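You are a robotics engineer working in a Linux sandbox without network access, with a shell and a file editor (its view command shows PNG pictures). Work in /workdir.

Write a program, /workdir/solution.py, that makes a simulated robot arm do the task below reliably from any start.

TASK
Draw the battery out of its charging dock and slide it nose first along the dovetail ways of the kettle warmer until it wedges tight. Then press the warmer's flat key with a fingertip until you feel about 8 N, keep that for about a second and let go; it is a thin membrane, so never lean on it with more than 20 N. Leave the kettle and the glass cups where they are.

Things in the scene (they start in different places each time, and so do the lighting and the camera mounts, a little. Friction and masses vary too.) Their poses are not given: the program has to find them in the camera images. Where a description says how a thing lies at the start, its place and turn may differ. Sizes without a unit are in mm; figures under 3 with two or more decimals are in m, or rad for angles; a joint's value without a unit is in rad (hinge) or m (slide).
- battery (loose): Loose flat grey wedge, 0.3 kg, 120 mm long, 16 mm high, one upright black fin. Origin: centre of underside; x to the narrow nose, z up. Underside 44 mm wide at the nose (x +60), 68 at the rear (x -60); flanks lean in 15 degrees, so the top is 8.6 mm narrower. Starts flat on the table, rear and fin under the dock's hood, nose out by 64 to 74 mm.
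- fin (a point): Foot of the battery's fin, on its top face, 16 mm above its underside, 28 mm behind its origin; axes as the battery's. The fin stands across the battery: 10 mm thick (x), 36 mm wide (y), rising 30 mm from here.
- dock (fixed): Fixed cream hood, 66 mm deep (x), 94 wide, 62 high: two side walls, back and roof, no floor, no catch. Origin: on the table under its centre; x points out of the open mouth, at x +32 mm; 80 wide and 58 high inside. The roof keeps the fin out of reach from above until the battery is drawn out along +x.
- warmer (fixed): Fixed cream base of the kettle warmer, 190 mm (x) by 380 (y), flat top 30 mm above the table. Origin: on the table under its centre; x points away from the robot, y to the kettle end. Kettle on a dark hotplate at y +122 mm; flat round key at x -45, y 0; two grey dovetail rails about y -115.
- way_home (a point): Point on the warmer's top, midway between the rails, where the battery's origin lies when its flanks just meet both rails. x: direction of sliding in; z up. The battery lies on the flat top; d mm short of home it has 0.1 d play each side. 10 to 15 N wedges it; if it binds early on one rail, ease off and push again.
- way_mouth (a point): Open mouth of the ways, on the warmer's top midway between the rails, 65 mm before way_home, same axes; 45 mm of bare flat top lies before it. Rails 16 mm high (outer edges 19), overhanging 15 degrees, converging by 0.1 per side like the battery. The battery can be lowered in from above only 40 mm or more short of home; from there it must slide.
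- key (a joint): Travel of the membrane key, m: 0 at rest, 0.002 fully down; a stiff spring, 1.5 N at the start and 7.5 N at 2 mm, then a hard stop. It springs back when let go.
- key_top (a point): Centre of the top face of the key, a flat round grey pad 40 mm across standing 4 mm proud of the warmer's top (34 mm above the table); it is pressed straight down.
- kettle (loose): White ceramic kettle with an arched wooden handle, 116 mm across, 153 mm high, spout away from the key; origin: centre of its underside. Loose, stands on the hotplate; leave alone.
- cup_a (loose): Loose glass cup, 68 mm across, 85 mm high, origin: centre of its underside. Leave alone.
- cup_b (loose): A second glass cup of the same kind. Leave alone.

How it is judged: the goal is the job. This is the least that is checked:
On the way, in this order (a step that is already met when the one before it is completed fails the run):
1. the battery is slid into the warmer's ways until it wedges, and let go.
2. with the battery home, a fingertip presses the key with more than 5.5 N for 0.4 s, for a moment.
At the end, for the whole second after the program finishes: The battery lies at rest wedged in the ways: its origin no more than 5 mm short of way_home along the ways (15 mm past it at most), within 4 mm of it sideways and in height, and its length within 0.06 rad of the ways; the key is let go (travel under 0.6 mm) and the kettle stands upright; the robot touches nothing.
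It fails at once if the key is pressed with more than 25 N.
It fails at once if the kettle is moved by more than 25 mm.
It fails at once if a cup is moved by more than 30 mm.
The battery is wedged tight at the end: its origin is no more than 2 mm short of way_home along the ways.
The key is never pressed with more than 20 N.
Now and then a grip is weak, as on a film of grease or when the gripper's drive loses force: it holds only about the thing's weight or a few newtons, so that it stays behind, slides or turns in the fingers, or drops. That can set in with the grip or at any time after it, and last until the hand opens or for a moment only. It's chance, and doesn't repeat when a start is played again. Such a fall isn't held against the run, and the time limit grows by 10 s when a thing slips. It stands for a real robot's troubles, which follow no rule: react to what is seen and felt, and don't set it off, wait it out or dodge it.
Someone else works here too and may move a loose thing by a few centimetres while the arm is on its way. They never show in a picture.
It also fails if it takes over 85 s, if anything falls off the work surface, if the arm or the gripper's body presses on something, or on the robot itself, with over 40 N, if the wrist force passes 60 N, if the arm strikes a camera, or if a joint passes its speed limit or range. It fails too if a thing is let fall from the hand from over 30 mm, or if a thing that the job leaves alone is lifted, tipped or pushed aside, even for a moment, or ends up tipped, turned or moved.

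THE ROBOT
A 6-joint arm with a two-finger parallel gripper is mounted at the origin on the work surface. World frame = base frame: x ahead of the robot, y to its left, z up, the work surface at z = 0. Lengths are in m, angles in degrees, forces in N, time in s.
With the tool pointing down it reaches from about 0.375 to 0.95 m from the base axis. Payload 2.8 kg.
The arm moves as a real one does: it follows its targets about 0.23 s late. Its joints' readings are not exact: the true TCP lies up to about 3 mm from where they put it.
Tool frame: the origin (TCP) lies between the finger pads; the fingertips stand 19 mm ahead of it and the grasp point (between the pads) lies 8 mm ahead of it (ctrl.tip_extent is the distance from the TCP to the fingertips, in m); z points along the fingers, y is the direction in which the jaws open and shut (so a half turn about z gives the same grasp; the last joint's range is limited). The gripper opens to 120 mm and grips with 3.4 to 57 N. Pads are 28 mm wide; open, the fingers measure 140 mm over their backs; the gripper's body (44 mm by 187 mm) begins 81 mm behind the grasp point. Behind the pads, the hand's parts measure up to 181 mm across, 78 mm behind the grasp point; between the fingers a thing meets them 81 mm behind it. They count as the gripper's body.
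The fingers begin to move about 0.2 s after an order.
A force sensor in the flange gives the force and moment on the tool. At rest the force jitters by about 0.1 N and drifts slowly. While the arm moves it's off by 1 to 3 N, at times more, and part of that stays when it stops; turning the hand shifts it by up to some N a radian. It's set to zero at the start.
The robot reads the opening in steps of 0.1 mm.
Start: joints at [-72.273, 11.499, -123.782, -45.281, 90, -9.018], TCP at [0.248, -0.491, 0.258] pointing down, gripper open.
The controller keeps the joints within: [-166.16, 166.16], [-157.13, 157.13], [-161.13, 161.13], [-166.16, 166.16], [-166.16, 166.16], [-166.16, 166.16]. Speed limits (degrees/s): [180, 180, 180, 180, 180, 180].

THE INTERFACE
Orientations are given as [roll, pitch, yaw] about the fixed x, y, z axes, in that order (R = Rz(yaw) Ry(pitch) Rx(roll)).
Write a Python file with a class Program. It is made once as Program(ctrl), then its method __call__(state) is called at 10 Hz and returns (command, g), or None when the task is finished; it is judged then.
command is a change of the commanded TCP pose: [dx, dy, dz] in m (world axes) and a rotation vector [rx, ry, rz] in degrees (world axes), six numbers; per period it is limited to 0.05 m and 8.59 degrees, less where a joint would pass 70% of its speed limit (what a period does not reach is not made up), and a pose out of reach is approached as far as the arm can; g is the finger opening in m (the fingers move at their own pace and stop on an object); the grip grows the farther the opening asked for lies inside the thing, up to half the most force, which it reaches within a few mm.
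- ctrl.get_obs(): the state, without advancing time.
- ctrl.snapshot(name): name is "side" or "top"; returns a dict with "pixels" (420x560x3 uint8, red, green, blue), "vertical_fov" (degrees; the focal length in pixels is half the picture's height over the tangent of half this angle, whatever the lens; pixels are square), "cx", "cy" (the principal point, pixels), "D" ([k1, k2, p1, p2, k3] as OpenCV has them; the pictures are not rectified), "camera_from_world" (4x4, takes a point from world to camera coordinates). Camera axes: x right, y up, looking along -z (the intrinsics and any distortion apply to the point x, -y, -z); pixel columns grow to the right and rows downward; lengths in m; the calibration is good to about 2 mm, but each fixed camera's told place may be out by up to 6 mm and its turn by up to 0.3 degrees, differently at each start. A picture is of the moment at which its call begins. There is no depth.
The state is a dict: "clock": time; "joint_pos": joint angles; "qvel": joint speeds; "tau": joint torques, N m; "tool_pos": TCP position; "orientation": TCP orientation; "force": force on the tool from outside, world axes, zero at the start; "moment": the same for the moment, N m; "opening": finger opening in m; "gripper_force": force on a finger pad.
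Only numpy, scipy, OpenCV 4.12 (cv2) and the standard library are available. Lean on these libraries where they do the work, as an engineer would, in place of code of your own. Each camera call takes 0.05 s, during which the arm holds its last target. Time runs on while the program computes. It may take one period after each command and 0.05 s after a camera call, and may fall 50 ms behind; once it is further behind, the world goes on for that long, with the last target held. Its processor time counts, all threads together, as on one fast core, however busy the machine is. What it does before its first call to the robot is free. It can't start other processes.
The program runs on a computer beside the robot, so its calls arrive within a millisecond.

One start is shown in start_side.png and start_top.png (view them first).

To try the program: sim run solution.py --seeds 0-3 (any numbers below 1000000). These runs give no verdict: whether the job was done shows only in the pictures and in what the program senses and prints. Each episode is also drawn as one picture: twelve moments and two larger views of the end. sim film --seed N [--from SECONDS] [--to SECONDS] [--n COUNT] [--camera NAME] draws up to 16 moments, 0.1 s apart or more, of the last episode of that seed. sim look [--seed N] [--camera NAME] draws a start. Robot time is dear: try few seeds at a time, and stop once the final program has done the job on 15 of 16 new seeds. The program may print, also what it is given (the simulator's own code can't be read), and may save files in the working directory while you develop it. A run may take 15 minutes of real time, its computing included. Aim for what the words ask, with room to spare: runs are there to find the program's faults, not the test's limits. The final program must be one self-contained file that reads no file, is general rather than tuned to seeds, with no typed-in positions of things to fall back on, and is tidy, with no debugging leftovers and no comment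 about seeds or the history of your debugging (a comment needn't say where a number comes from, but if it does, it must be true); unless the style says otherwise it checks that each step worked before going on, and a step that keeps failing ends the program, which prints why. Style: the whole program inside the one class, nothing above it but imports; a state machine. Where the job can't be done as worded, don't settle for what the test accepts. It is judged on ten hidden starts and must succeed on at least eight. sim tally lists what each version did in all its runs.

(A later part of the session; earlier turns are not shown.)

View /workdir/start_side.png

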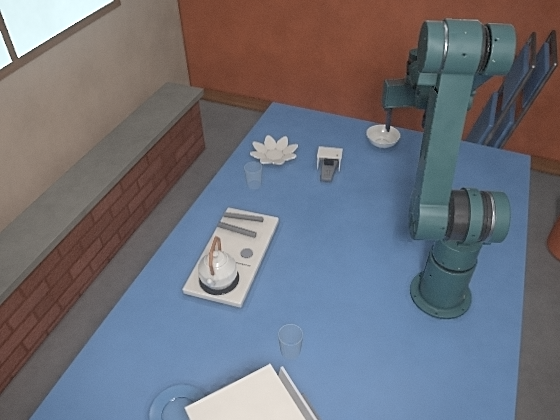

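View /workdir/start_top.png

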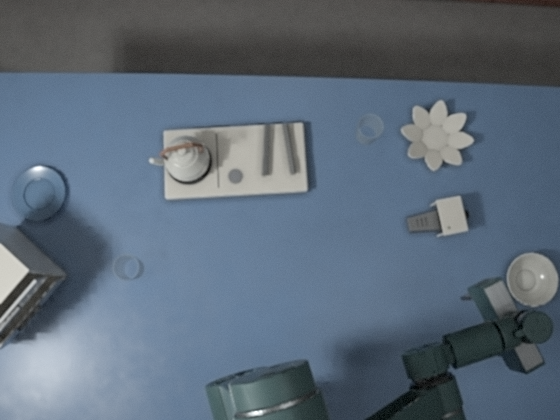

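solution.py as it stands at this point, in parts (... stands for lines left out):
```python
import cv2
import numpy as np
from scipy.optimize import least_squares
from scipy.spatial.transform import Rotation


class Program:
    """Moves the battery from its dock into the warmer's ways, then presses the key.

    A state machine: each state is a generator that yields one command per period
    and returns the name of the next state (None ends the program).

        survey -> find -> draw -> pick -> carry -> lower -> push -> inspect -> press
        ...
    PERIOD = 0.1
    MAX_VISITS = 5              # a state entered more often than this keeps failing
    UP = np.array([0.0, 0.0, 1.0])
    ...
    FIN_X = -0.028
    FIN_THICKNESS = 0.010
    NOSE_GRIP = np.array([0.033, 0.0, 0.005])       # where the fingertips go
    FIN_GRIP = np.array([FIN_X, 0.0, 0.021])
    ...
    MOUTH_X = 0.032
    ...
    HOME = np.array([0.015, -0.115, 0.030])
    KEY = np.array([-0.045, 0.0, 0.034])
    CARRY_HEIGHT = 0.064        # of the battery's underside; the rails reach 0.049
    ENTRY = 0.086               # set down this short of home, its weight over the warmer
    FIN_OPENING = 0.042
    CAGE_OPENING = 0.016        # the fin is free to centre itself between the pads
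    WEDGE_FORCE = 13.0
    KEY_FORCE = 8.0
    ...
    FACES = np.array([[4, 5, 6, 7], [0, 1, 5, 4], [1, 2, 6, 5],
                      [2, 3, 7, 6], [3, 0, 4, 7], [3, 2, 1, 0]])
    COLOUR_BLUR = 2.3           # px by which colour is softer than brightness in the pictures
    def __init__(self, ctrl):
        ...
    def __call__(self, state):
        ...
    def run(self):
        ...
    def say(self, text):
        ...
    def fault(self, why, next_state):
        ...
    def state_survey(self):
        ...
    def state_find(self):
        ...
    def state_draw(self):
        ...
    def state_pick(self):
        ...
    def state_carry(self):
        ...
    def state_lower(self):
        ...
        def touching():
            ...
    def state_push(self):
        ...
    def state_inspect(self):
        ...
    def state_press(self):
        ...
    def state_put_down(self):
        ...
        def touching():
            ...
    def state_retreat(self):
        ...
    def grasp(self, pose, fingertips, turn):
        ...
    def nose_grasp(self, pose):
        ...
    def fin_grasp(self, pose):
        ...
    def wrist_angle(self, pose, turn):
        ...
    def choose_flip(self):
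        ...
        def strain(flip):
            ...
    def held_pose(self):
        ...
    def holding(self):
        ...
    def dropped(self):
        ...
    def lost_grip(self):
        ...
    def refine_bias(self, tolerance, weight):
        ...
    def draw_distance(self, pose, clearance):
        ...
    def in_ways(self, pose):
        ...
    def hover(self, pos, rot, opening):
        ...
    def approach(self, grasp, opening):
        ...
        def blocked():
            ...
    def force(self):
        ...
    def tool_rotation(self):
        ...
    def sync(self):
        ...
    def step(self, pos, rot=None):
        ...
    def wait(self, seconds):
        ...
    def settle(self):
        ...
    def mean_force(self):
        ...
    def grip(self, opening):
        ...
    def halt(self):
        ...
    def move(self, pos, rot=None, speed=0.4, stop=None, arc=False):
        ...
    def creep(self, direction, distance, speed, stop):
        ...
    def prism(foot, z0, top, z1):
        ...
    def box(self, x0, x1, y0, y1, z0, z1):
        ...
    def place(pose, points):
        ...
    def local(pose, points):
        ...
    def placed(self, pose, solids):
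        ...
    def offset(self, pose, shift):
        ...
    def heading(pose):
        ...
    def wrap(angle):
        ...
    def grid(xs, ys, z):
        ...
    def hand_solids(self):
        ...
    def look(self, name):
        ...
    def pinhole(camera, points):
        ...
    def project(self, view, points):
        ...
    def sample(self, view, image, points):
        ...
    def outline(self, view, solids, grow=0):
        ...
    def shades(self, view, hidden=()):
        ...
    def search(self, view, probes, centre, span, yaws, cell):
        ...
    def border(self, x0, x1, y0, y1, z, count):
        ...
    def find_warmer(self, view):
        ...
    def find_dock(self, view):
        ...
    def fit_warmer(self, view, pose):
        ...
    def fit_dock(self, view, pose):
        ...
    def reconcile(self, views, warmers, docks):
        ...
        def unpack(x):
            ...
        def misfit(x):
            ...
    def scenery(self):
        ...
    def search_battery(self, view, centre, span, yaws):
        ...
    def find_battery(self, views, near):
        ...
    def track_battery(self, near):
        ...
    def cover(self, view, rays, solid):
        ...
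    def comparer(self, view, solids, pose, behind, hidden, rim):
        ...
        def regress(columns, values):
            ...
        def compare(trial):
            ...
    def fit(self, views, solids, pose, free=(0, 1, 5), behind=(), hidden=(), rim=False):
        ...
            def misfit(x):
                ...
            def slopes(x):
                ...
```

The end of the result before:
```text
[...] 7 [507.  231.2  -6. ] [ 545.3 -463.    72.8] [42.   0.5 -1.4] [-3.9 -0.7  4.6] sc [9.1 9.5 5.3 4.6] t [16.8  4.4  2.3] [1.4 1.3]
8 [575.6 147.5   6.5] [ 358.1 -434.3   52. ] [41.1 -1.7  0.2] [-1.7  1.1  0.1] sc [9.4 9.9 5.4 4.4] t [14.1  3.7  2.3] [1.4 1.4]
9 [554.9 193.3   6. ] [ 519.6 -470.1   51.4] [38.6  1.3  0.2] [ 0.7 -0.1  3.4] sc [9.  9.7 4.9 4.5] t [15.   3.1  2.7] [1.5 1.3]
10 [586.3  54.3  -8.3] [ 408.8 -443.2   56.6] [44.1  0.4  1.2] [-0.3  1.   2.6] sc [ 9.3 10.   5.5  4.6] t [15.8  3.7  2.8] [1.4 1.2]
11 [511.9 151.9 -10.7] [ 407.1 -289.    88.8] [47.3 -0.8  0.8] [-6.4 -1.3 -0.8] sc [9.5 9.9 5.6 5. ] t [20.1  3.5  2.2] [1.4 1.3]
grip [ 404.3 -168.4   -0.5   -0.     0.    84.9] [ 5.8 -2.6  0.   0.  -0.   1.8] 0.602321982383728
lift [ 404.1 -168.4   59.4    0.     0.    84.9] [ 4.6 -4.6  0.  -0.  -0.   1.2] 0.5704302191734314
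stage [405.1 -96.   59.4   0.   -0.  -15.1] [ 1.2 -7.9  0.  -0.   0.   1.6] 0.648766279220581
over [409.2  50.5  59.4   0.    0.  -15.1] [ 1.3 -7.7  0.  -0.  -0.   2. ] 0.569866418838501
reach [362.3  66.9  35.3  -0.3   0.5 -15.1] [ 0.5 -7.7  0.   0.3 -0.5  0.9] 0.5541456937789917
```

```bash
cd /workdir; mkdir -p logs; cat > mkdev.sh <<'E'
#!/bin/bash
# solution + logging subclass (+ optional extra code) -> dev.py
{ sed 's/^class Program:/class Base:/' solution.py; cat devtail.py; [ -n "$1" ] && cat $1; } > dev.py; true
E
chmod +x mkdev.sh; cat > devtail.py <<'E'


import pickle, os
np.set_printoptions(precision=1, suppress=True, linewidth=200)
U = np.array([1000, 1000, 1000, 57.3, 57.3, 57.3])
class Rec:
    def __init__(s, c): s.c = c; s.tip_extent = c.tip_extent; s.shots = []
    def snapshot(s, n):
        r = s.c.snapshot(n); P = s.P
        s.shots.append((n, r, dict(P.obs), P.cur, P.bias.copy(), None if P.battery is None else P.battery.copy())); return r
class Program(Base):
    def __init__(s, c):
        s.rec = Rec(c); s.rec.P = s; s.log = []; s.cur = ''
        super().__init__(s.rec)
        for n in dir(s):
            if n.startswith('state_'):
                def w(f=getattr(s, n), n=n):
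                    s.cur = n[6:]; return f()
                setattr(s, n, w)
    def track_battery(s, near):
        r = super().track_battery(near)
        s.say(f"  {s.cur} track {None if r is None else np.r_[s.local(near, r[:3]), s.wrap(r[3:]-near[3:])]*U} sc {s.sc:.2f} bias {s.bias*1e3}"); return r
    def find_battery(s, v, near):
        r = super().find_battery(v, near)
        s.say(f"  find {None if r is None else r*U} sc {s.sc:.2f} W {s.warmer[[0,1,5]]*U[[0,1,5]]} D {s.dock[[0,1,5]]*U[[0,1,5]]}"); return r
    def search(s, *a):
        r = super().search(*a); s.sc = r[0]; return r
    def __call__(s, st):
        r = super().__call__(st)
        s.log.append((s.cur, dict(st), s.pos.copy(), s.opening, s.bias.copy()))
        if r is None or len(s.log) % 200 == 0:
            if not hasattr(s, 'fn'): s.fn = '/workdir/logs/%d.pk' % len(os.listdir('/workdir/logs')); print(s.fn)
            pickle.dump(dict(log=s.log, shots=s.rec.shots, W=s.warmer, D=s.dock, mount=s.mount, white=s.white), open(s.fn, 'wb'))
        return r
E
./mkdev.sh; time sim run dev.py --seeds 0-1
```

```text
seed 0: stopped at 68.83 s: the force at the wrist passed 60 N (68.83 s, 0.47 s of it while the program computed)
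  peaks (forces smoothed over 0.04 s; joint_speed as a share of its limit): {'wrist_N': 60.08, 'joint_speed': 0.5}
  printed:
    [  0.6 s]   find [ 559.8 -312.4    0.     0.     0.    61.4] sc 0.57 W [629.8 182.6 -11.1] D [ 537.2 -354.7   64.9]
    [  3.0 s]   draw track [-2.4  1.6  0.   0.   0.   3.4] sc 0.49 bias [0. 0. 0.]
    [ 10.0 s]   draw track [-3.5 -0.8  0.   0.   0.  -0.5] sc 0.64 bias [0. 0. 0.]
    [ 10.0 s] battery drawn out
    [ 13.1 s]   pick track [-0.1  0.7  0.   0.   0.  -1.2] sc 0.87 bias [-0.5  0.3  0. ]
    [ 16.1 s]   pick track [ 3.6  1.9 -0.   0.1  0.2  0.4] sc 0.66 bias [-0.5  0.3  0. ]
    [ 19.1 s]   carry track [ 1.2 -3.1 -0.   0.  -0.   1. ] sc 0.64 bias [-0.6 -3.8  0. ]
    /workdir/logs/1.pk
    [ 23.4 s] battery set down in the ways
    [ 58.5 s] battery wedged with 14.1 N
    [ 59.1 s]   inspect track [-6.2 -0.7  0.   0.   0.  -0.9] sc 0.66 bias [-0.9 -2.2  0. ]
    [ 59.1 s] the battery is 6 mm short of home -> retreat
    [ 63.4 s]   find [627.5  59.5  19.8   5.6  -7.2 347.8] sc -0.08 W [629.8 182.6 -11.1] D [ 537.2 -354.7   64.9]
    [ 67.1 s]   pick track [-2.3 -1.5  0.4  0.   0.   0.5] sc -0.08 bias [-0.9 -2.2  0. ]
    [ 68.8 s] the battery is not where it was -> retreat
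seed 1: stopped at 85.00 s: out of time (85.0 s, 0.67 s of it while the program computed)
  peaks (forces smoothed over 0.04 s; joint_speed as a share of its limit): {'wrist_N': 33.08, 'joint_speed': 0.48}
  printed:
    [  0.5 s]   find [ 533.5 -346.1    0.     0.     0.   114.5] sc 0.52 W [505.6 168.6  10. ] D [ 552.5 -381.9  114.8]
    [  2.7 s]   draw track [-1.6  1.8  0.   0.   0.  -0.8] sc 0.43 bias [0. 0. 0.]
    [  9.8 s]   draw track [-6.3  1.2  0.   0.   0.   1.8] sc 0.70 bias [0. 0. 0.]
    [  9.8 s] battery drawn out
    [ 12.8 s]   pick track [1.3 0.1 0.  0.  0.  2.1] sc 0.80 bias [3.1 1.5 0. ]
    [ 15.9 s]   pick track [ 6.2  1.1  0.   0.  -0.1  2.9] sc 0.63 bias [3.1 1.5 0. ]
    [ 19.4 s]   carry track [ 3.8  1.1 -0.  -0.   0.   0. ] sc 0.79 bias [ 6.9 -3.5  0. ]
    /workdir/logs/0.pk
    [ 23.7 s] battery set down in the ways
    [ 45.1 s] the battery does not wedge -> retreat
    [ 48.9 s]   find [484.   51.7  30.    0.    0.   12.1] sc 0.17 W [505.6 168.6  10. ] D [ 552.5 -381.9  114.8]
    [ 66.8 s] battery wedged with 13.9 N
    [ 67.3 s]   inspect track [-32.2  -1.4   0.    0.    0.   -9.9] sc 0.25 bias [ 5.1 -4.4  0. ]
    [ 67.3 s] the battery is not seen in the ways -> retreat
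    [ 71.4 s]   find [510.9  52.4  30.    0.    0.    8.8] sc 0.31 W [505.6 168.6  10. ] D [ 552.5 -381.9  114.8]
    [ 82.3 s] battery wedged with 14.5 N
    [ 83.3 s]   inspect track [-31.6  -1.4   0.    0.    0.   -8.7] sc 0.31 bias [ 5.1 -4.4  0. ]
    [ 83.3 s] the battery is not seen in the ways -> retreat
seed 0 drawn, picture: /workdir/pics/film_15_0.png
seed 1 drawn, picture: /workdir/pics/film_15_1.png
2 run

real	4m40.449s
user	0m0.112s
sys	0m0.050s
```

View /workdir/pics/film_15_0.png

```bash
cd /workdir; cat > tr.py <<'E'
import pickle,sys,numpy as np
from scipy.spatial.transform import Rotation as R
np.set_printoptions(precision=1,suppress=True,linewidth=200,floatmode='fixed')
L=pickle.load(open(f'logs/{sys.argv[1]}.pk','rb'));a,b=map(float,sys.argv[2:4]);k=int(sys.argv[4]) if len(sys.argv)>4 else 1
W=L['W'];r=R.from_euler('z',-W[5])
for c,s,p,g,bias in [x for x in L['log'] if a<=x[1]['clock']<=b][::k]:
    o=W[:3]+r.inv().apply([-.013,-.115,0])
    print(c,'%.1f'%s['clock'],'cmd',r.apply(p-o-bias)*1e3,'act',r.apply(s['tool_pos']-o-bias)*1e3,'F',r.apply(s['force']),'M',r.apply(s['moment'])*100,'g %.1f %.1f'%(s['opening']*1e3,s['gripper_force']),'yaw %.1f'%(s['orientation'][2]-np.degrees(W[5])))
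E
python3 tr.py 1 22 46 2; echo; python3 tr.py 0 22 46 4
```

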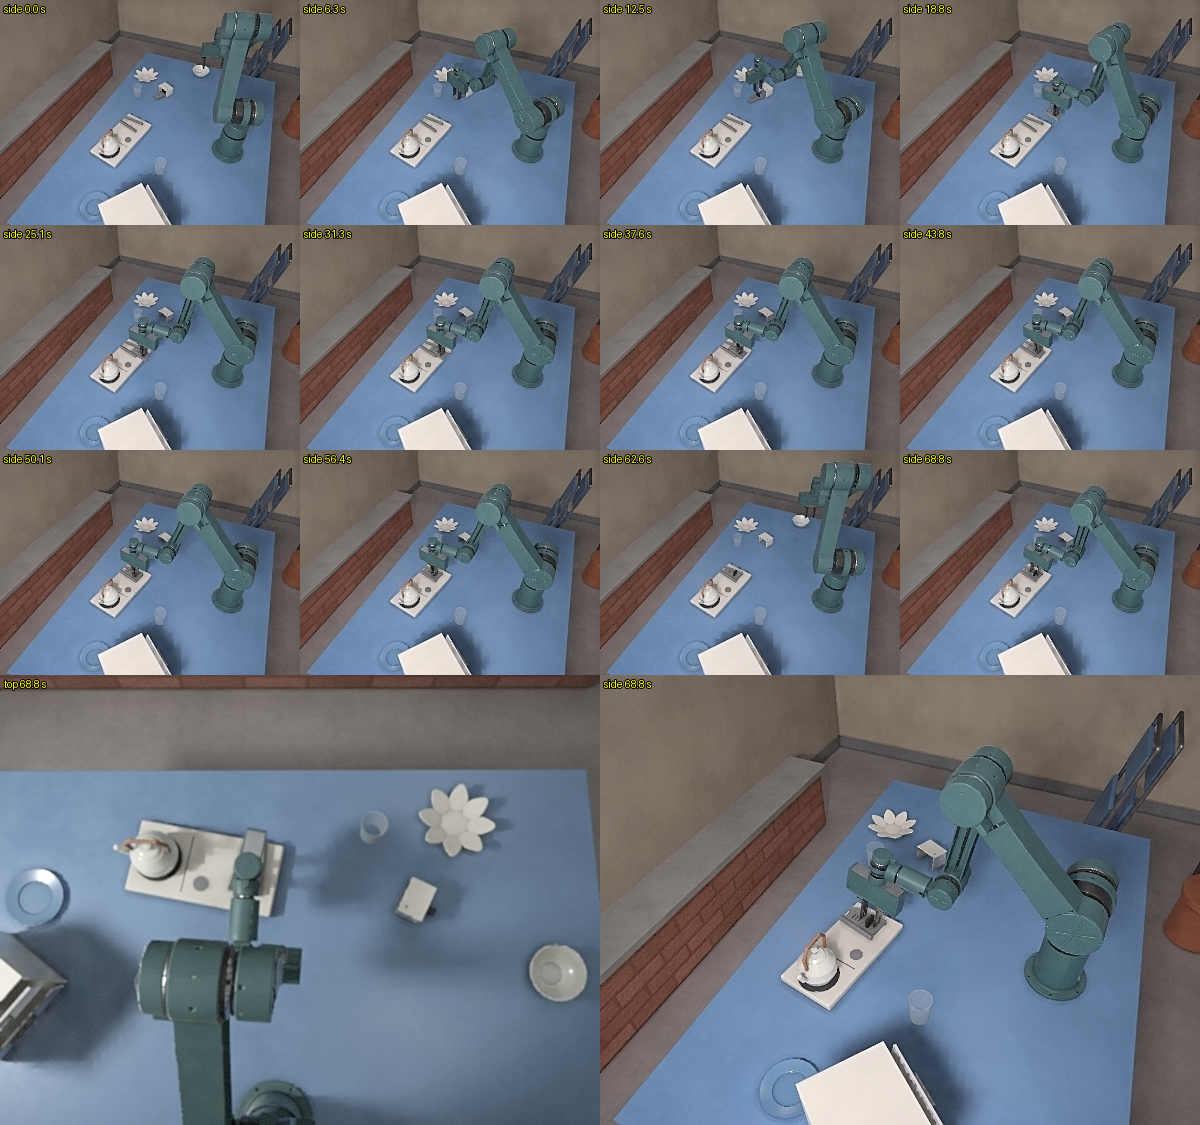

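```text
lower 22.0 cmd [-86.1   0.1  77.0] act [-86.1   0.4  81.2] F [ 4.3 -1.4 -2.5] M [-5.3 -7.1  0.6] g 9.9 28.4 yaw -90.0
lower 22.2 cmd [-86.1   0.1  74.3] act [-86.3   0.4  78.4] F [ 4.3 -1.5 -3.0] M [-5.7 -3.8  0.1] g 9.9 28.4 yaw -90.0
lower 22.4 cmd [-86.1   0.1  72.6] act [-86.0   0.4  75.9] F [ 4.7 -1.2 -2.5] M [-4.7 -7.2  0.5] g 9.9 28.4 yaw -90.0
lower 22.6 cmd [-86.1   0.1  71.8] act [-86.1   0.4  73.5] F [ 4.4 -2.0 -2.8] M [-5.4 -6.4 -0.9] g 9.9 28.4 yaw -90.0
lower 22.8 cmd [-86.1   0.1  71.0] act [-86.1   0.4  72.3] F [ 4.7 -1.0 -3.0] M [-4.3 -7.0  0.3] g 9.9 28.4 yaw -90.0
lower 23.0 cmd [-86.1   0.1  70.2] act [-86.1   0.4  71.5] F [ 4.5 -1.7 -2.5] M [-6.7 -7.9  0.4] g 9.9 28.4 yaw -90.0
lower 23.2 cmd [-86.1   0.1  69.4] act [-86.1   0.4  70.6] F [ 4.1 -1.5 -2.5] M [-5.8 -6.3 -0.1] g 9.9 28.4 yaw -90.0
push 23.4 cmd [-86.0   0.4  70.5] act [-85.9   0.4  70.5] F [-0.5 -3.0  6.8] M [-32.4 109.8   4.0] g 9.9 28.5 yaw -90.0
push 23.6 cmd [-86.0   0.4  70.5] act [-85.9   0.5  70.5] F [ 0.8 -4.2  5.4] M [-47.3  80.0   3.8] g 9.9 28.5 yaw -90.0
push 23.8 cmd [-86.0   0.4  70.5] act [-85.3   1.0  70.7] F [ 4.6 -1.7  0.6] M [ -7.2 -12.9   0.5] g 15.9 0.0 yaw -90.0
push 24.0 cmd [-86.0   0.4  70.5] act [-85.1   1.1  70.8] F [ 4.5 -1.6  0.3] M [ -5.5 -14.9  -0.1] g 16.0 0.0 yaw -90.0
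push 24.2 cmd [-86.0   0.4  70.5] act [-85.2   1.1  70.7] F [ 5.0 -1.7  0.4] M [ -6.1 -14.4  -0.4] g 16.0 0.0 yaw -90.0
push 24.4 cmd [-86.0   0.4  70.5] act [-85.2   1.0  70.7] F [ 4.9 -2.0  0.5] M [ -6.6 -15.9   0.0] g 16.0 0.0 yaw -90.0
push 24.6 cmd [-79.2   1.0  70.7] act [-85.2   1.0  70.7] F [ 5.1 -1.8  0.8] M [ -5.5 -16.9  -0.1] g 16.0 0.0 yaw -90.0
push 24.8 cmd [-73.2   1.0  70.7] act [-84.5   1.2  70.0] F [ 4.1 -1.7 -0.6] M [ -6.1 -12.8   0.1] g 16.0 0.0 yaw -90.0
push 25.0 cmd [-69.9   1.0  70.7] act [-78.7   2.2  71.0] F [ 3.2 -2.5 -1.9] M [-12.8  14.2  -1.1] g 16.0 0.7 yaw -89.9
push 25.2 cmd [-69.5   1.0  70.7] act [-74.4   2.5  71.2] F [-1.1 -1.4  5.4] M [  8.1 109.1   0.2] g 16.1 2.8 yaw -89.9
push 25.4 cmd [-69.0   1.0  70.7] act [-71.8   2.3  71.2] F [-1.7 -1.3  5.9] M [  0.7 115.1   0.3] g 16.1 3.0 yaw -89.9
push 25.6 cmd [-68.5   1.0  70.7] act [-70.9   2.3  71.2] F [-1.9 -1.7  6.7] M [ -1.4 119.4  -0.9] g 16.1 3.0 yaw -89.9
push 25.8 cmd [-68.1   1.0  70.7] act [-70.4   2.2  71.2] F [-2.2 -1.6  6.9] M [ -2.2 121.1  -0.7] g 16.1 3.1 yaw -89.9
push 26.0 cmd [-67.7   1.0  70.7] act [-70.0   2.2  71.2] F [-2.3 -1.5  7.2] M [ -2.7 121.7  -0.7] g 16.1 3.1 yaw -89.9
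push 26.2 cmd [-67.3   1.0  70.7] act [-69.5   2.2  71.2] F [-2.2 -1.7  7.1] M [ -3.8 122.4  -0.2] g 16.1 3.1 yaw -89.9
push 26.4 cmd [-66.8   1.0  70.7] act [-69.1   2.2  71.2] F [-2.2 -2.0  6.7] M [ -5.0 124.6  -1.0] g 16.1 3.1 yaw -89.9
push 26.6 cmd [-66.4   1.0  70.7] act [-68.7   2.2  71.2] F [-2.3 -2.1  6.8] M [ -5.9 125.4  -0.7] g 16.1 3.1 yaw -89.9
push 26.8 cmd [-66.0   1.0  70.7] act [-68.3   2.2  71.2] F [-2.4 -2.2  6.7] M [ -6.4 125.5  -0.9] g 16.1 3.1 yaw -89.9
push 27.0 cmd [-65.6   1.0  70.7] act [-67.9   2.2  71.2] F [-2.3 -2.1  6.7] M [ -6.0 125.4  -1.0] g 16.1 3.2 yaw -89.9
push 27.2 cmd [-65.2   1.0  70.7] act [-67.5   2.2  71.2] F [-2.4 -1.7  6.7] M [ -5.0 125.7  -1.2] g 16.1 3.2 yaw -89.9
push 27.4 cmd [-64.8   1.0  70.7] act [-67.0   2.2  71.2] F [-2.0 -1.6  6.7] M [ -4.6 125.9  -1.2] g 16.1 3.2 yaw -89.9
push 27.6 cmd [-64.3   1.0  70.7] act [-66.6   2.2  71.2] F [-2.2 -1.6  6.9] M [ -4.9 126.9  -1.1] g 16.1 3.2 yaw -89.9
push 27.8 cmd [-63.9   1.0  70.7] act [-66.2   2.2  71.2] F [-2.6 -1.8  6.8] M [ -5.7 127.7  -1.3] g 16.1 3.2 yaw -89.9
push 28.0 cmd [-63.5   1.0  70.7] act [-65.8   2.2  71.2] F [-2.5 -1.6  6.9] M [ -5.9 128.1  -0.6] g 16.1 3.2 yaw -89.9
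push 28.2 cmd [-63.1   1.0  70.7] act [-65.4   2.2  71.2] F [-2.7 -1.7  6.9] M [ -6.0 129.5  -1.2] g 16.1 3.2 yaw -89.9
push 28.4 cmd [-62.7   1.0  70.7] act [-65.0   2.2  71.2] F [-2.5 -1.6  7.1] M [ -5.1 128.1  -1.4] g 16.1 3.2 yaw -89.9
push 28.6 cmd [-62.3   1.0  70.7] act [-64.6   2.2  71.2] F [-2.2 -1.5  6.7] M [ -5.7 127.5  -0.8] g 16.1 3.2 yaw -89.9
push 28.8 cmd [-61.9   1.0  70.7] act [-64.2   2.2  71.2] F [-2.6 -1.4  6.8] M [ -4.9 128.4  -1.2] g 16.1 3.2 yaw -89.9
push 29.0 cmd [-61.5   1.0  70.7] act [-63.8   2.2  71.2] F [-2.4 -1.2  7.2] M [ -4.8 128.4  -1.2] g 16.1 3.2 yaw -89.9
push 29.2 cmd [-61.1   1.0  70.7] act [-63.4   2.2  71.2] F [-2.6 -2.0  6.9] M [ -5.6 129.7  -1.2] g 16.1 3.2 yaw -89.9
push 29.4 cmd [-60.6   1.0  70.7] act [-62.9   2.2  71.2] F [-2.5 -1.6  7.0] M [ -5.8 130.1  -1.0] g 16.1 3.3 yaw -89.9
push 29.6 cmd [-60.2   1.0  70.7] act [-62.5   2.2  71.2] F [-2.6 -1.5  6.6] M [ -5.8 130.2  -0.2] g 16.1 3.3 yaw -89.9
push 29.8 cmd [-59.8   1.0  70.7] act [-62.1   2.2  71.2] F [-2.5 -1.3  7.1] M [ -5.6 130.9  -1.2] g 16.1 3.3 yaw -89.9
push 30.0 cmd [-59.4   1.0  70.7] act [-61.7   2.2  71.2] F [-2.6 -1.3  7.2] M [ -5.6 130.9  -1.1] g 16.1 3.3 yaw -89.9
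push 30.2 cmd [-59.0   1.0  70.7] act [-61.3   2.2  71.2] F [-2.4 -1.4  7.1] M [ -5.9 131.8  -0.6] g 16.1 3.3 yaw -89.9
push 30.4 cmd [-58.6   1.0  70.7] act [-60.9   2.2  71.2] F [-2.2 -1.4  7.0] M [ -5.9 131.2  -0.5] g 16.1 3.3 yaw -89.9
push 30.6 cmd [-58.2   1.0  70.7] act [-60.5   2.2  71.2] F [-2.4 -1.8  7.2] M [ -5.8 131.6  -1.3] g 16.1 3.3 yaw -89.9
push 30.8 cmd [-57.8   1.0  70.7] act [-60.1   2.2  71.2] F [-2.3 -1.6  7.6] M [ -5.2 131.1  -0.1] g 16.1 3.3 yaw -89.9
push 31.0 cmd [-57.4   1.0  70.7] act [-59.7   2.2  71.2] F [-2.3 -1.7  7.4] M [ -6.3 131.9  -1.6] g 16.1 3.3 yaw -89.9
push 31.2 cmd [-56.9   1.0  70.7] act [-59.3   2.2  71.2] F [-2.2 -1.6  7.6] M [ -6.8 132.1  -1.1] g 16.1 3.3 yaw -89.9
push 31.4 cmd [-56.5   1.0  70.7] act [-58.9   2.2  71.2] F [-2.3 -1.9  7.4] M [ -7.0 132.2  -1.0] g 16.1 3.3 yaw -89.9
push 31.6 cmd [-56.1   1.0  70.7] act [-58.4   2.2  71.2] F [-2.7 -1.7  7.7] M [ -6.9 133.0  -0.5] g 16.1 3.3 yaw -89.9
push 31.8 cmd [-55.7   1.0  70.7] act [-58.0   2.2  71.2] F [-2.3 -1.4  7.5] M [ -6.6 133.4  -1.3] g 16.1 3.3 yaw -89.9
push 32.0 cmd [-55.3   1.0  70.7] act [-57.6   2.2  71.2] F [-2.5 -1.5  7.6] M [ -5.9 133.1  -1.4] g 16.1 3.4 yaw -89.9
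push 32.2 cmd [-54.9   1.0  70.7] act [-57.2   2.2  71.2] F [-2.6 -1.6  7.6] M [ -6.6 133.7  -1.1] g 16.1 3.4 yaw -89.9
push 32.4 cmd [-54.5   1.0  70.7] act [-56.8   2.2  71.2] F [-2.5 -1.5  7.6] M [ -5.4 134.8  -1.2] g 16.1 3.4 yaw -89.9
push 32.6 cmd [-54.1   1.0  70.7] act [-56.4   2.2  71.2] F [-2.7 -1.9  7.5] M [ -6.9 135.2  -1.4] g 16.1 3.4 yaw -89.9
push 32.8 cmd [-53.7   1.0  70.7] act [-56.0   2.2  71.2] F [-2.8 -1.9  7.9] M [ -7.2 136.3  -1.0] g 16.1 3.4 yaw -89.9
push 33.0 cmd [-53.3   1.0  70.7] act [-55.6   2.2  71.2] F [-3.0 -1.7  7.8] M [ -7.1 137.1  -0.9] g 16.1 3.4 yaw -89.9
push 33.2 cmd [-52.9   1.0  70.7] act [-55.2   2.2  71.2] F [-2.7 -1.6  7.9] M [ -7.2 136.3  -1.9] g 16.1 3.4 yaw -89.9
push 33.4 cmd [-52.5   1.0  70.7] act [-54.9   2.2  71.2] F [-2.7 -1.6  8.1] M [ -5.8 135.6  -1.0] g 16.1 3.4 yaw -89.9
push 33.6 cmd [-52.2   1.0  70.7] act [-54.5   2.2  71.2] F [-3.0 -1.2  7.7] M [ -5.8 137.0  -1.0] g 16.1 3.4 yaw -89.9
push 33.8 cmd [-51.8   1.0  70.7] act [-54.1   2.2  71.2] F [-2.6 -1.5  7.9] M [ -6.0 136.7  -0.9] g 16.1 3.4 yaw -89.9
push 34.0 cmd [-51.4   1.0  70.7] act [-53.7   2.3  71.2] F [-3.0 -2.0  7.8] M [ -7.0 137.8  -1.7] g 16.1 3.4 yaw -89.9
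push 34.2 cmd [-51.0   1.0  70.7] act [-53.3   2.3  71.2] F [-2.8 -1.9  7.7] M [ -6.1 137.9  -1.3] g 16.1 3.4 yaw -89.9
push 34.4 cmd [-50.6   1.0  70.7] act [-53.0   2.3  71.2] F [-2.6 -2.0  7.7] M [ -7.0 136.7  -1.4] g 16.1 3.4 yaw -89.9
push 34.6 cmd [-50.2   1.0  70.7] act [-52.6   2.3  71.2] F [-2.8 -1.7  8.0] M [ -7.1 137.7  -0.7] g 16.1 3.4 yaw -89.9
push 34.8 cmd [-49.8   1.0  70.7] act [-52.2   2.3  71.2] F [-2.8 -1.6  8.1] M [ -6.5 137.9  -1.2] g 16.1 3.5 yaw -89.9
push 35.0 cmd [-49.4   1.0  70.7] act [-51.8   2.3  71.2] F [-2.6 -1.5  7.7] M [ -6.2 138.3  -1.3] g 16.1 3.5 yaw -89.9
push 35.2 cmd [-49.0   1.0  70.7] act [-51.4   2.3  71.2] F [-2.7 -1.7  7.7] M [ -6.1 138.6  -1.2] g 16.1 3.5 yaw -89.9
push 35.4 cmd [-48.6   1.0  70.7] act [-51.0   2.3  71.2] F [-2.7 -2.1  7.7] M [ -7.5 138.7  -0.7] g 16.1 3.5 yaw -89.9
push 35.6 cmd [-48.2   1.0  70.7] act [-50.6   2.3  71.2] F [-2.6 -2.0  7.9] M [ -7.1 139.4  -1.3] g 16.1 3.5 yaw -89.9
push 35.8 cmd [-47.8   1.0  70.7] act [-50.2   2.3  71.2] F [-3.2 -1.8  7.7] M [ -7.2 140.9  -2.1] g 16.1 3.5 yaw -89.9
push 36.0 cmd [-47.5   1.0  70.7] act [-49.8   2.3  71.2] F [-3.1 -2.2  8.5] M [ -8.1 139.9  -1.5] g 16.1 3.5 yaw -89.9
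push 36.2 cmd [-47.1   1.0  70.7] act [-49.4   2.3  71.2] F [-2.7 -1.7  8.2] M [ -6.2 139.8  -0.9] g 16.1 3.5 yaw -89.9
push 36.4 cmd [-46.7   1.0  70.7] act [-49.1   2.3  71.2] F [-3.2 -1.8  8.0] M [ -6.1 141.7  -1.2] g 16.1 3.5 yaw -89.9
push 36.6 cmd [-46.3   1.0  70.7] act [-48.7   2.3  71.2] F [-3.3 -1.7  7.9] M [ -6.7 141.7  -1.1] g 16.1 3.5 yaw -89.9
push 36.8 cmd [-46.0   1.0  70.7] act [-48.3   2.3  71.2] F [-3.0 -1.5  8.2] M [ -6.1 141.0  -1.7] g 16.1 3.5 yaw -89.9
push 37.0 cmd [-45.6   1.0  70.7] act [-48.0   2.3  71.2] F [-2.9 -1.5  7.9] M [ -6.5 142.2  -1.1] g 16.1 3.5 yaw -89.9
push 37.2 cmd [-45.2   1.0  70.7] act [-47.6   2.3  71.2] F [-2.9 -1.9  8.2] M [ -7.3 141.5  -0.7] g 16.1 3.5 yaw -89.9
push 37.4 cmd [-44.8   1.0  70.7] act [-47.2   2.3  71.2] F [-2.7 -2.0  8.3] M [ -7.9 141.5  -1.6] g 16.1 3.5 yaw -89.9
push 37.6 cmd [-44.4   1.0  70.7] act [-46.8   2.3  71.2] F [-2.9 -2.3  8.0] M [ -7.5 141.5  -1.6] g 16.1 3.5 yaw -89.9
push 37.8 cmd [-44.1   1.0  70.7] act [-46.4   2.3  71.2] F [-2.9 -2.0  8.1] M [ -8.3 142.4  -1.7] g 16.1 3.5 yaw -89.9
push 38.0 cmd [-43.7   1.0  70.7] act [-46.1   2.3  71.2] F [-3.3 -1.8  8.3] M [ -7.5 142.9  -1.0] g 16.1 3.6 yaw -89.9
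push 38.2 cmd [-43.3   1.0  70.7] act [-45.7   2.3  71.2] F [-3.1 -2.2  8.3] M [ -8.1 142.5  -1.9] g 16.1 3.6 yaw -89.9
push 38.4 cmd [-42.9   1.0  70.7] act [-45.3   2.3  71.2] F [-2.6 -1.9  8.4] M [ -7.6 141.8  -1.5] g 16.1 3.6 yaw -89.9
push 38.6 cmd [-42.5   1.0  70.7] act [-44.9   2.3  71.2] F [-2.8 -2.1  7.9] M [ -7.4 143.9  -1.8] g 16.1 3.6 yaw -89.9
push 38.8 cmd [-42.1   1.0  70.7] act [-44.5   2.3  71.2] F [-2.8 -1.7  7.9] M [ -6.6 143.0  -0.6] g 16.1 3.6 yaw -89.9
push 39.0 cmd [-41.7   1.0  70.7] act [-44.1   2.3  71.2] F [-2.7 -1.5  8.1] M [ -6.0 143.6  -1.2] g 16.1 3.6 yaw -89.9
push 39.2 cmd [-41.4   1.0  70.7] act [-43.7   2.3  71.2] F [-3.4 -1.2  8.1] M [ -5.0 144.7  -0.5] g 16.1 3.6 yaw -89.9
push 39.4 cmd [-41.0   1.0  70.7] act [-43.4   2.3  71.2] F [-3.1 -1.5  8.3] M [ -5.5 145.0  -0.8] g 16.1 3.6 yaw -89.9
push 39.6 cmd [-41.0   1.0  70.7] act [-43.0   2.3  71.2] F [-2.9 -1.1  8.2] M [ -4.6 143.7  -1.1] g 16.1 3.6 yaw -89.9
push 39.8 cmd [-42.9   1.7  70.9] act [-42.8   2.3  71.2] F [-3.0 -1.4  8.4] M [ -5.4 144.5  -0.5] g 16.1 3.6 yaw -89.9
push 40.0 cmd [-44.8   2.3  71.2] act [-42.8   2.3  71.2] F [-3.2 -1.3  8.2] M [ -4.8 143.5  -1.2] g 16.1 3.6 yaw -89.9
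push 40.2 cmd [-44.8   2.3  71.2] act [-42.8   2.3  71.2] F [-3.2 -1.1  8.2] M [ -4.6 143.7  -0.8] g 16.1 3.6 yaw -89.9
push 40.4 cmd [-42.4   2.3  71.2] act [-42.8   2.3  71.2] F [-3.1 -1.1  8.4] M [ -4.6 143.2  -0.2] g 16.1 3.6 yaw -89.9
push 40.6 cmd [-41.6   2.3  71.2] act [-42.8   2.3  71.2] F [-3.1 -1.1  8.1] M [ -4.1 143.9  -0.4] g 16.1 3.6 yaw -89.9
push 40.8 cmd [-40.8   2.3  71.2] act [-42.8   2.3  71.2] F [-3.1 -1.1  8.1] M [ -4.5 143.6  -1.7] g 16.1 3.6 yaw -89.9
push 41.0 cmd [-40.0   2.3  71.2] act [-42.8   2.3  71.2] F [-3.2 -1.0  8.3] M [ -4.3 143.6  -0.9] g 16.1 3.6 yaw -89.9
push 41.2 cmd [-39.2   2.3  71.2] act [-42.8   2.3  71.2] F [-3.0 -1.1  8.3] M [ -4.9 143.1  -0.9] g 16.1 3.6 yaw -89.9
push 41.4 cmd [-38.4   2.3  71.2] act [-42.8   2.3  71.2] F [-2.9 -1.0  8.4] M [ -4.1 142.7  -1.3] g 16.1 3.6 yaw -89.9
push 41.6 cmd [-37.6   2.3  71.2] act [-42.7   2.2  70.8] F [-0.2 -0.9  2.6] M [ 2.3 71.1 -0.8] g 16.1 1.8 yaw -89.9
push 41.8 cmd [-36.8   2.3  71.2] act [-41.0   2.2  71.2] F [ 2.0 -1.8  0.1] M [-9.9 27.1  0.5] g 16.0 1.0 yaw -89.9
push 42.0 cmd [-36.0   2.3  71.2] act [-40.9   2.2  71.1] F [-5.5 -3.6 10.5] M [-49.0 198.9  -1.4] g 16.1 4.8 yaw -89.9
push 42.2 cmd [-35.2   2.3  71.2] act [-39.7   2.4  71.1] F [-0.9 -2.4  5.4] M [-26.8 106.0  -2.6] g 16.1 2.7 yaw -89.9
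push 42.4 cmd [-34.4   2.3  71.2] act [-39.0   2.6  71.1] F [-1.3 -2.7  5.5] M [-28.0 105.4  -3.5] g 16.1 2.7 yaw -89.9
push 42.6 cmd [-33.6   2.3  71.2] act [-38.2   2.7  71.1] F [-1.3 -2.9  5.7] M [-28.5 105.7  -3.1] g 16.1 2.7 yaw -89.9
push 42.8 cmd [-32.8   2.3  71.2] act [-37.5   2.8  71.1] F [-0.8 -2.3  5.7] M [-28.1 106.1  -3.2] g 16.1 2.7 yaw -89.9
push 43.0 cmd [-32.0   2.3  71.2] act [-36.7   3.0  71.1] F [-1.3 -2.7  5.6] M [-27.9 107.0  -2.6] g 16.1 2.8 yaw -89.9
push 43.2 cmd [-31.2   2.3  71.2] act [-36.0   3.1  71.1] F [-1.4 -2.6  6.1] M [-28.3 107.6  -3.1] g 16.1 2.8 yaw -89.9
push 43.4 cmd [-30.4   2.3  71.2] act [-35.2   3.2  71.1] F [-1.5 -1.7  5.5] M [-11.7 108.0  -1.9] g 16.1 2.8 yaw -89.9
push 43.6 cmd [-29.6   2.3  71.2] act [-34.4   3.2  71.1] F [-1.7 -1.6  5.6] M [ -9.8 108.3  -1.2] g 16.1 2.8 yaw -89.9
push 43.8 cmd [-28.8   2.3  71.2] act [-33.6   3.2  71.1] F [-2.0 -1.6  6.2] M [-11.2 120.2  -2.2] g 16.1 3.0 yaw -90.0
push 44.0 cmd [-28.0   2.3  71.2] act [-32.9   3.2  71.1] F [-1.9 -2.0  6.6] M [-14.5 125.0  -3.2] g 16.1 3.1 yaw -90.0
push 44.2 cmd [-27.2   2.3  71.2] act [-32.1   3.2  71.1] F [-2.2 -2.0  6.7] M [-15.1 130.7  -3.6] g 16.1 3.3 yaw -90.0
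push 44.4 cmd [-26.4   2.3  71.2] act [-31.3   3.2  71.1] F [-3.1 -1.8  6.8] M [-16.5 135.5  -4.8] g 16.1 3.4 yaw -90.0
push 44.6 cmd [-25.6   2.3  71.2] act [-30.6   3.1  71.1] F [-3.0 -2.5  7.4] M [-19.0 138.3  -4.9] g 16.1 3.5 yaw -90.0
push 44.8 cmd [-24.8   2.3  71.2] act [-29.8   3.1  71.1] F [-3.4 -2.1  7.2] M [-19.3 143.0  -5.3] g 16.1 3.6 yaw -90.0
push 45.0 cmd [-24.0   2.3  71.2] act [-29.0   3.1  71.1] F [-3.0 -2.2  7.6] M [-23.1 146.7  -6.5] g 16.1 3.7 yaw -90.0
push 45.2 cmd [-23.2   2.3  71.2] act [-28.2   3.1  71.1] F [-3.0 -2.8  7.7] M [-25.4 148.6  -7.2] g 16.1 3.7 yaw -90.0
push 45.4 cmd [-22.4   2.3  71.2] act [-27.4   3.1  71.1] F [-3.7 -2.5  7.8] M [-26.3 152.9  -7.4] g 16.1 3.8 yaw -90.0
push 45.6 cmd [-21.6   2.3  71.2] act [-26.6   3.0  71.1] F [-3.6 -2.7  7.9] M [-28.1 155.3  -8.0] g 16.1 3.8 yaw -90.0
push 45.8 cmd [-20.8   2.3  71.2] act [-25.9   3.0  71.1] F [-3.8 -2.4  8.3] M [-28.7 157.0  -8.0] g 16.1 3.9 yaw -90.0

lower 22.1 cmd [-86.0  -0.2  79.7] act [-87.6   0.7  83.4] F [-1.1 -0.6 -1.7] M [-0.9  8.9 -1.0] g 9.9 28.5 yaw -90.0
lower 22.5 cmd [-86.0  -0.2  74.3] act [-86.2   0.1  78.5] F [-1.1 -0.8 -1.5] M [-1.4  7.2 -1.6] g 9.9 28.5 yaw -90.0
lower 22.9 cmd [-86.0  -0.2  71.8] act [-86.1   0.1  73.5] F [-0.6 -0.2 -1.0] M [-2.0  7.5 -1.4] g 9.9 28.5 yaw -90.0
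lower 23.3 cmd [-86.0  -0.2  70.2] act [-86.0   0.0  71.5] F [-0.8 -0.2 -1.4] M [-1.9  7.2 -2.0] g 9.9 28.5 yaw -90.0
push 23.7 cmd [-86.0   0.3  70.7] act [-86.0   0.2  70.6] F [-7.7 -0.2 11.1] M [ 36.5 147.9   9.9] g 9.9 28.5 yaw -89.9
push 24.1 cmd [-86.0   0.3  70.7] act [-85.4   0.6  70.6] F [-1.4 -0.2  0.5] M [-0.9  3.0 -2.9] g 15.9 0.0 yaw -89.9
push 24.5 cmd [-86.0   0.3  70.7] act [-85.4   0.4  70.6] F [-1.5 -0.2  0.9] M [-1.0  1.0 -2.7] g 16.0 0.0 yaw -89.9
push 24.9 cmd [-79.4   0.4  70.6] act [-85.4   0.4  70.6] F [-1.3 -0.3  1.0] M [-0.8  1.6 -2.5] g 16.0 0.0 yaw -89.9
push 25.3 cmd [-73.0   0.4  70.6] act [-80.5   0.8  69.9] F [-6.7 -0.6  4.9] M [ -2.5 107.2  -2.6] g 16.1 2.5 yaw -89.9
push 25.7 cmd [-69.9   0.4  70.6] act [-76.1   0.5  70.0] F [-23.6   1.5  24.6] M [ 41.7 461.2  -7.3] g 16.2 11.0 yaw -89.9
push 26.1 cmd [-73.0   0.3  70.9] act [-71.0   0.3  70.9] F [-4.3  0.2  3.3] M [ 9.2 66.2 -2.6] g 16.0 1.5 yaw -89.9
push 26.5 cmd [-73.0   0.3  70.9] act [-72.3   1.1  70.9] F [-1.3 -0.4  0.5] M [-0.3  2.1 -2.3] g 16.0 0.0 yaw -89.9
push 26.9 cmd [-72.6   1.4  70.9] act [-73.5   1.4  70.9] F [-0.9 -0.6  0.7] M [-1.3  1.0 -1.2] g 16.0 0.0 yaw -89.8
push 27.3 cmd [-71.0   1.4  70.9] act [-73.5   0.8  70.9] F [-1.3 -0.7  0.3] M [-0.3  1.0 -1.5] g 16.0 0.0 yaw -89.9
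push 27.7 cmd [-69.4   1.4  70.9] act [-71.5   0.3  70.9] F [-1.5 -0.7  0.5] M [-1.4  0.9 -2.4] g 16.0 0.0 yaw -89.9
push 28.1 cmd [-68.2   1.4  70.9] act [-70.9   0.1  70.8] F [-10.2   2.1  10.1] M [ 45.2 192.3   0.3] g 16.1 4.5 yaw -90.0
push 28.5 cmd [-66.9   1.4  70.9] act [-68.5  -0.5  71.3] F [-4.7  0.1  3.6] M [17.1 73.2 -0.4] g 16.0 1.6 yaw -90.0
push 28.9 cmd [-66.3   1.4  70.9] act [-68.4  -0.6  71.1] F [-12.7   0.2  13.8] M [ 20.7 245.0  -1.3] g 16.1 5.7 yaw -90.0
push 29.3 cmd [-66.2   1.4  70.9] act [-68.4  -0.6  71.0] F [-15.4   0.6  17.7] M [ 24.3 304.2  -2.3] g 16.1 7.1 yaw -90.0
push 29.7 cmd [-70.4  -0.6  71.0] act [-68.4  -0.6  71.0] F [-15.4   0.8  18.0] M [ 24.6 308.5  -1.8] g 16.2 7.2 yaw -90.0
push 30.1 cmd [-70.4  -0.6  71.0] act [-68.7  -0.6  71.4] F [-1.4 -0.6  0.9] M [-2.1  2.2 -1.8] g 16.0 0.0 yaw -89.8
push 30.5 cmd [-69.4  -1.3  71.4] act [-70.3  -1.4  71.4] F [-0.8  0.2  0.5] M [-0.7  1.3 -1.5] g 16.0 0.0 yaw -89.9
push 30.9 cmd [-67.8  -1.3  71.4] act [-70.3  -1.4  71.4] F [-0.6  0.3  0.6] M [-0.8  0.7 -2.0] g 16.0 0.0 yaw -89.9
push 31.3 cmd [-66.2  -1.3  71.4] act [-68.4  -2.0  71.3] F [-1.4 -0.2  0.9] M [-1.6  1.2 -2.4] g 16.0 0.0 yaw -89.9
push 31.7 cmd [-64.7  -1.3  71.4] act [-67.3  -2.4  70.9] F [-5.6  0.1  4.5] M [14.0 86.6 -1.3] g 16.0 2.0 yaw -90.0
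push 32.1 cmd [-64.3  -1.3  71.4] act [-67.2  -2.4  70.7] F [-13.5   0.4  14.2] M [ 10.3 253.0  -6.1] g 16.1 6.0 yaw -90.0
push 32.5 cmd [-69.2  -2.4  70.7] act [-67.2  -2.4  70.7] F [-14.8   0.6  15.9] M [ 11.5 271.3  -6.6] g 16.1 6.4 yaw -90.0
push 32.9 cmd [-69.2  -2.4  70.7] act [-66.2  -1.9  71.3] F [-2.5 -0.4  0.3] M [ 1.9 20.6 -3.6] g 16.0 0.5 yaw -89.9
push 33.3 cmd [-69.2  -2.4  70.7] act [-68.9  -2.3  71.1] F [-0.9 -0.4  1.2] M [-2.0  1.8 -2.0] g 16.0 0.0 yaw -89.9
push 33.7 cmd [-68.3  -2.6  70.6] act [-69.6  -2.6  70.5] F [-1.2 -0.3  0.7] M [-0.6  1.3 -2.0] g 16.0 0.0 yaw -89.9
push 34.1 cmd [-66.7  -2.6  70.6] act [-69.6  -2.6  70.5] F [-1.2 -0.4  0.9] M [-0.8  1.5 -1.8] g 16.0 0.0 yaw -89.9
push 34.5 cmd [-65.1  -2.6  70.6] act [-66.9  -3.3  70.4] F [-1.6 -0.6  1.0] M [-2.3  1.5 -3.1] g 16.0 0.0 yaw -90.0
push 34.9 cmd [-63.6  -2.6  70.6] act [-66.1  -3.5  70.0] F [-7.4 -1.1  7.3] M [ -9.3 132.0  -3.6] g 16.0 3.1 yaw -90.0
push 35.3 cmd [-63.3  -2.6  70.6] act [-66.0  -3.5  69.9] F [-13.7  -0.8  15.4] M [-16.1 260.3  -6.5] g 16.1 6.2 yaw -90.0
push 35.7 cmd [-68.0  -3.5  69.9] act [-66.0  -3.5  69.9] F [-15.5  -0.6  17.6] M [-13.2 291.8  -6.4] g 16.1 6.9 yaw -90.0
push 36.1 cmd [-68.0  -3.5  69.9] act [-64.9  -2.5  70.0] F [-1.6 -0.3  0.8] M [ 1.5  5.3 -2.7] g 16.0 0.1 yaw -89.9
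push 36.5 cmd [-68.0  -3.5  69.9] act [-67.6  -2.7  69.7] F [-1.1 -0.7  1.1] M [-1.6  1.7 -2.2] g 16.0 0.0 yaw -89.9
push 36.9 cmd [-66.8  -3.2  69.7] act [-68.1  -3.3  69.7] F [-0.9 -0.7  0.4] M [-0.8  0.8 -1.2] g 16.0 0.0 yaw -89.9
push 37.3 cmd [-65.2  -3.2  69.7] act [-68.1  -3.3  69.7] F [-1.1 -0.5  0.6] M [-1.2  0.9 -1.2] g 16.0 0.0 yaw -89.9
push 37.7 cmd [-63.6  -3.2  69.7] act [-65.5  -4.1  69.6] F [-1.3 -0.3  0.5] M [-0.4  1.0 -1.9] g 16.0 0.0 yaw -90.0
push 38.1 cmd [-62.2  -3.2  69.7] act [-64.8  -4.3  69.2] F [-8.0  0.1  7.6] M [ -4.8 142.5 -10.1] g 16.1 3.4 yaw -90.0
push 38.5 cmd [-61.0  -3.2  69.7] act [-62.9  -4.1  69.1] F [-2.7 -1.0  0.4] M [-14.3  30.8  -2.8] g 16.0 0.7 yaw -90.0
push 38.9 cmd [-59.4  -3.2  69.7] act [-61.4  -3.6  69.2] F [-4.2 -0.9  2.1] M [-6.2 58.6 -2.6] g 16.0 1.4 yaw -89.9
push 39.3 cmd [-58.3  -3.2  69.7] act [-59.9  -3.6  69.2] F [-5.9  0.1  4.6] M [-0.1 95.0 -1.2] g 16.0 2.2 yaw -89.9
push 39.7 cmd [-56.9  -3.2  69.7] act [-58.7  -3.3  69.2] F [-6.5 -0.3  5.0] M [  1.0 100.3  -5.5] g 16.0 2.3 yaw -89.9
push 40.1 cmd [-56.4  -3.2  69.7] act [-58.6  -3.3  69.0] F [-13.1   0.3  13.0] M [ 10.7 235.3  -6.3] g 16.1 5.6 yaw -89.9
push 40.5 cmd [-58.5  -3.3  69.3] act [-58.6  -3.3  69.0] F [-15.1   0.3  16.1] M [ 16.2 279.3  -6.8] g 16.1 6.6 yaw -89.9
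push 40.9 cmd [-60.6  -3.3  69.0] act [-58.6  -3.3  69.0] F [-14.8   0.3  14.2] M [ 12.7 267.8  -7.3] g 16.1 6.4 yaw -89.9
push 41.3 cmd [-60.6  -3.3  69.0] act [-59.0  -2.4  69.9] F [-1.1 -0.4  1.0] M [ 0.0  1.6 -1.9] g 16.0 0.0 yaw -89.8
push 41.7 cmd [-58.6  -2.3  69.8] act [-60.0  -3.1  69.8] F [-1.3 -0.0  0.5] M [-2.0  1.6 -2.0] g 16.0 0.0 yaw -89.9
push 42.1 cmd [-57.0  -2.3  69.8] act [-60.4  -3.1  69.1] F [-1.0  0.1  0.9] M [-0.2  1.2 -1.4] g 16.0 0.0 yaw -89.9
push 42.5 cmd [-55.4  -2.3  69.8] act [-58.0  -4.0  69.0] F [-1.4 -0.3  0.9] M [-1.3  1.4 -2.5] g 16.0 0.0 yaw -89.9
push 42.9 cmd [-54.0  -2.3  69.8] act [-57.3  -4.4  68.6] F [-8.5  1.1  7.3] M [ 33.9 142.2   0.3] g 16.0 3.3 yaw -90.0
push 43.3 cmd [-53.6  -2.3  69.8] act [-57.2  -4.5  68.4] F [-13.4   2.3  13.4] M [ 52.6 247.0   0.5] g 16.1 5.8 yaw -90.0
push 43.7 cmd [-57.0  -5.1  68.7] act [-54.9  -4.8  68.8] F [-2.1 -1.2  0.0] M [-12.6  19.4  -0.9] g 16.0 0.5 yaw -90.0
push 44.1 cmd [-57.0  -5.1  68.7] act [-55.8  -4.5  68.3] F [-1.3 -0.5  1.0] M [ 0.1  1.7 -1.4] g 27.2 0.0 yaw -89.7
push 44.5 cmd [-57.0  -5.1  73.4] act [-57.8  -6.3  67.9] F [-1.1 -0.1  0.6] M [-1.1  1.6 -1.7] g 30.0 0.0 yaw -89.9
push 44.9 cmd [-57.0  -5.1 134.0] act [-58.4  -6.3  85.0] F [-0.1 -1.9 -0.4] M [-1.2 -0.4 -1.8] g 30.0 0.0 yaw -89.9
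retreat 45.3 cmd [-57.0  -5.1 138.7] act [-58.8  -6.2 132.0] F [-1.0 -0.3  1.0] M [-1.0  1.1 -2.2] g 30.0 0.0 yaw -89.9
retreat 45.7 cmd [-57.0  -5.1 138.7] act [-60.2  -5.8 136.3] F [-1.1 -0.7 -0.3] M [ 0.9  2.1 -1.7] g 42.0 0.0 yaw -89.9
```

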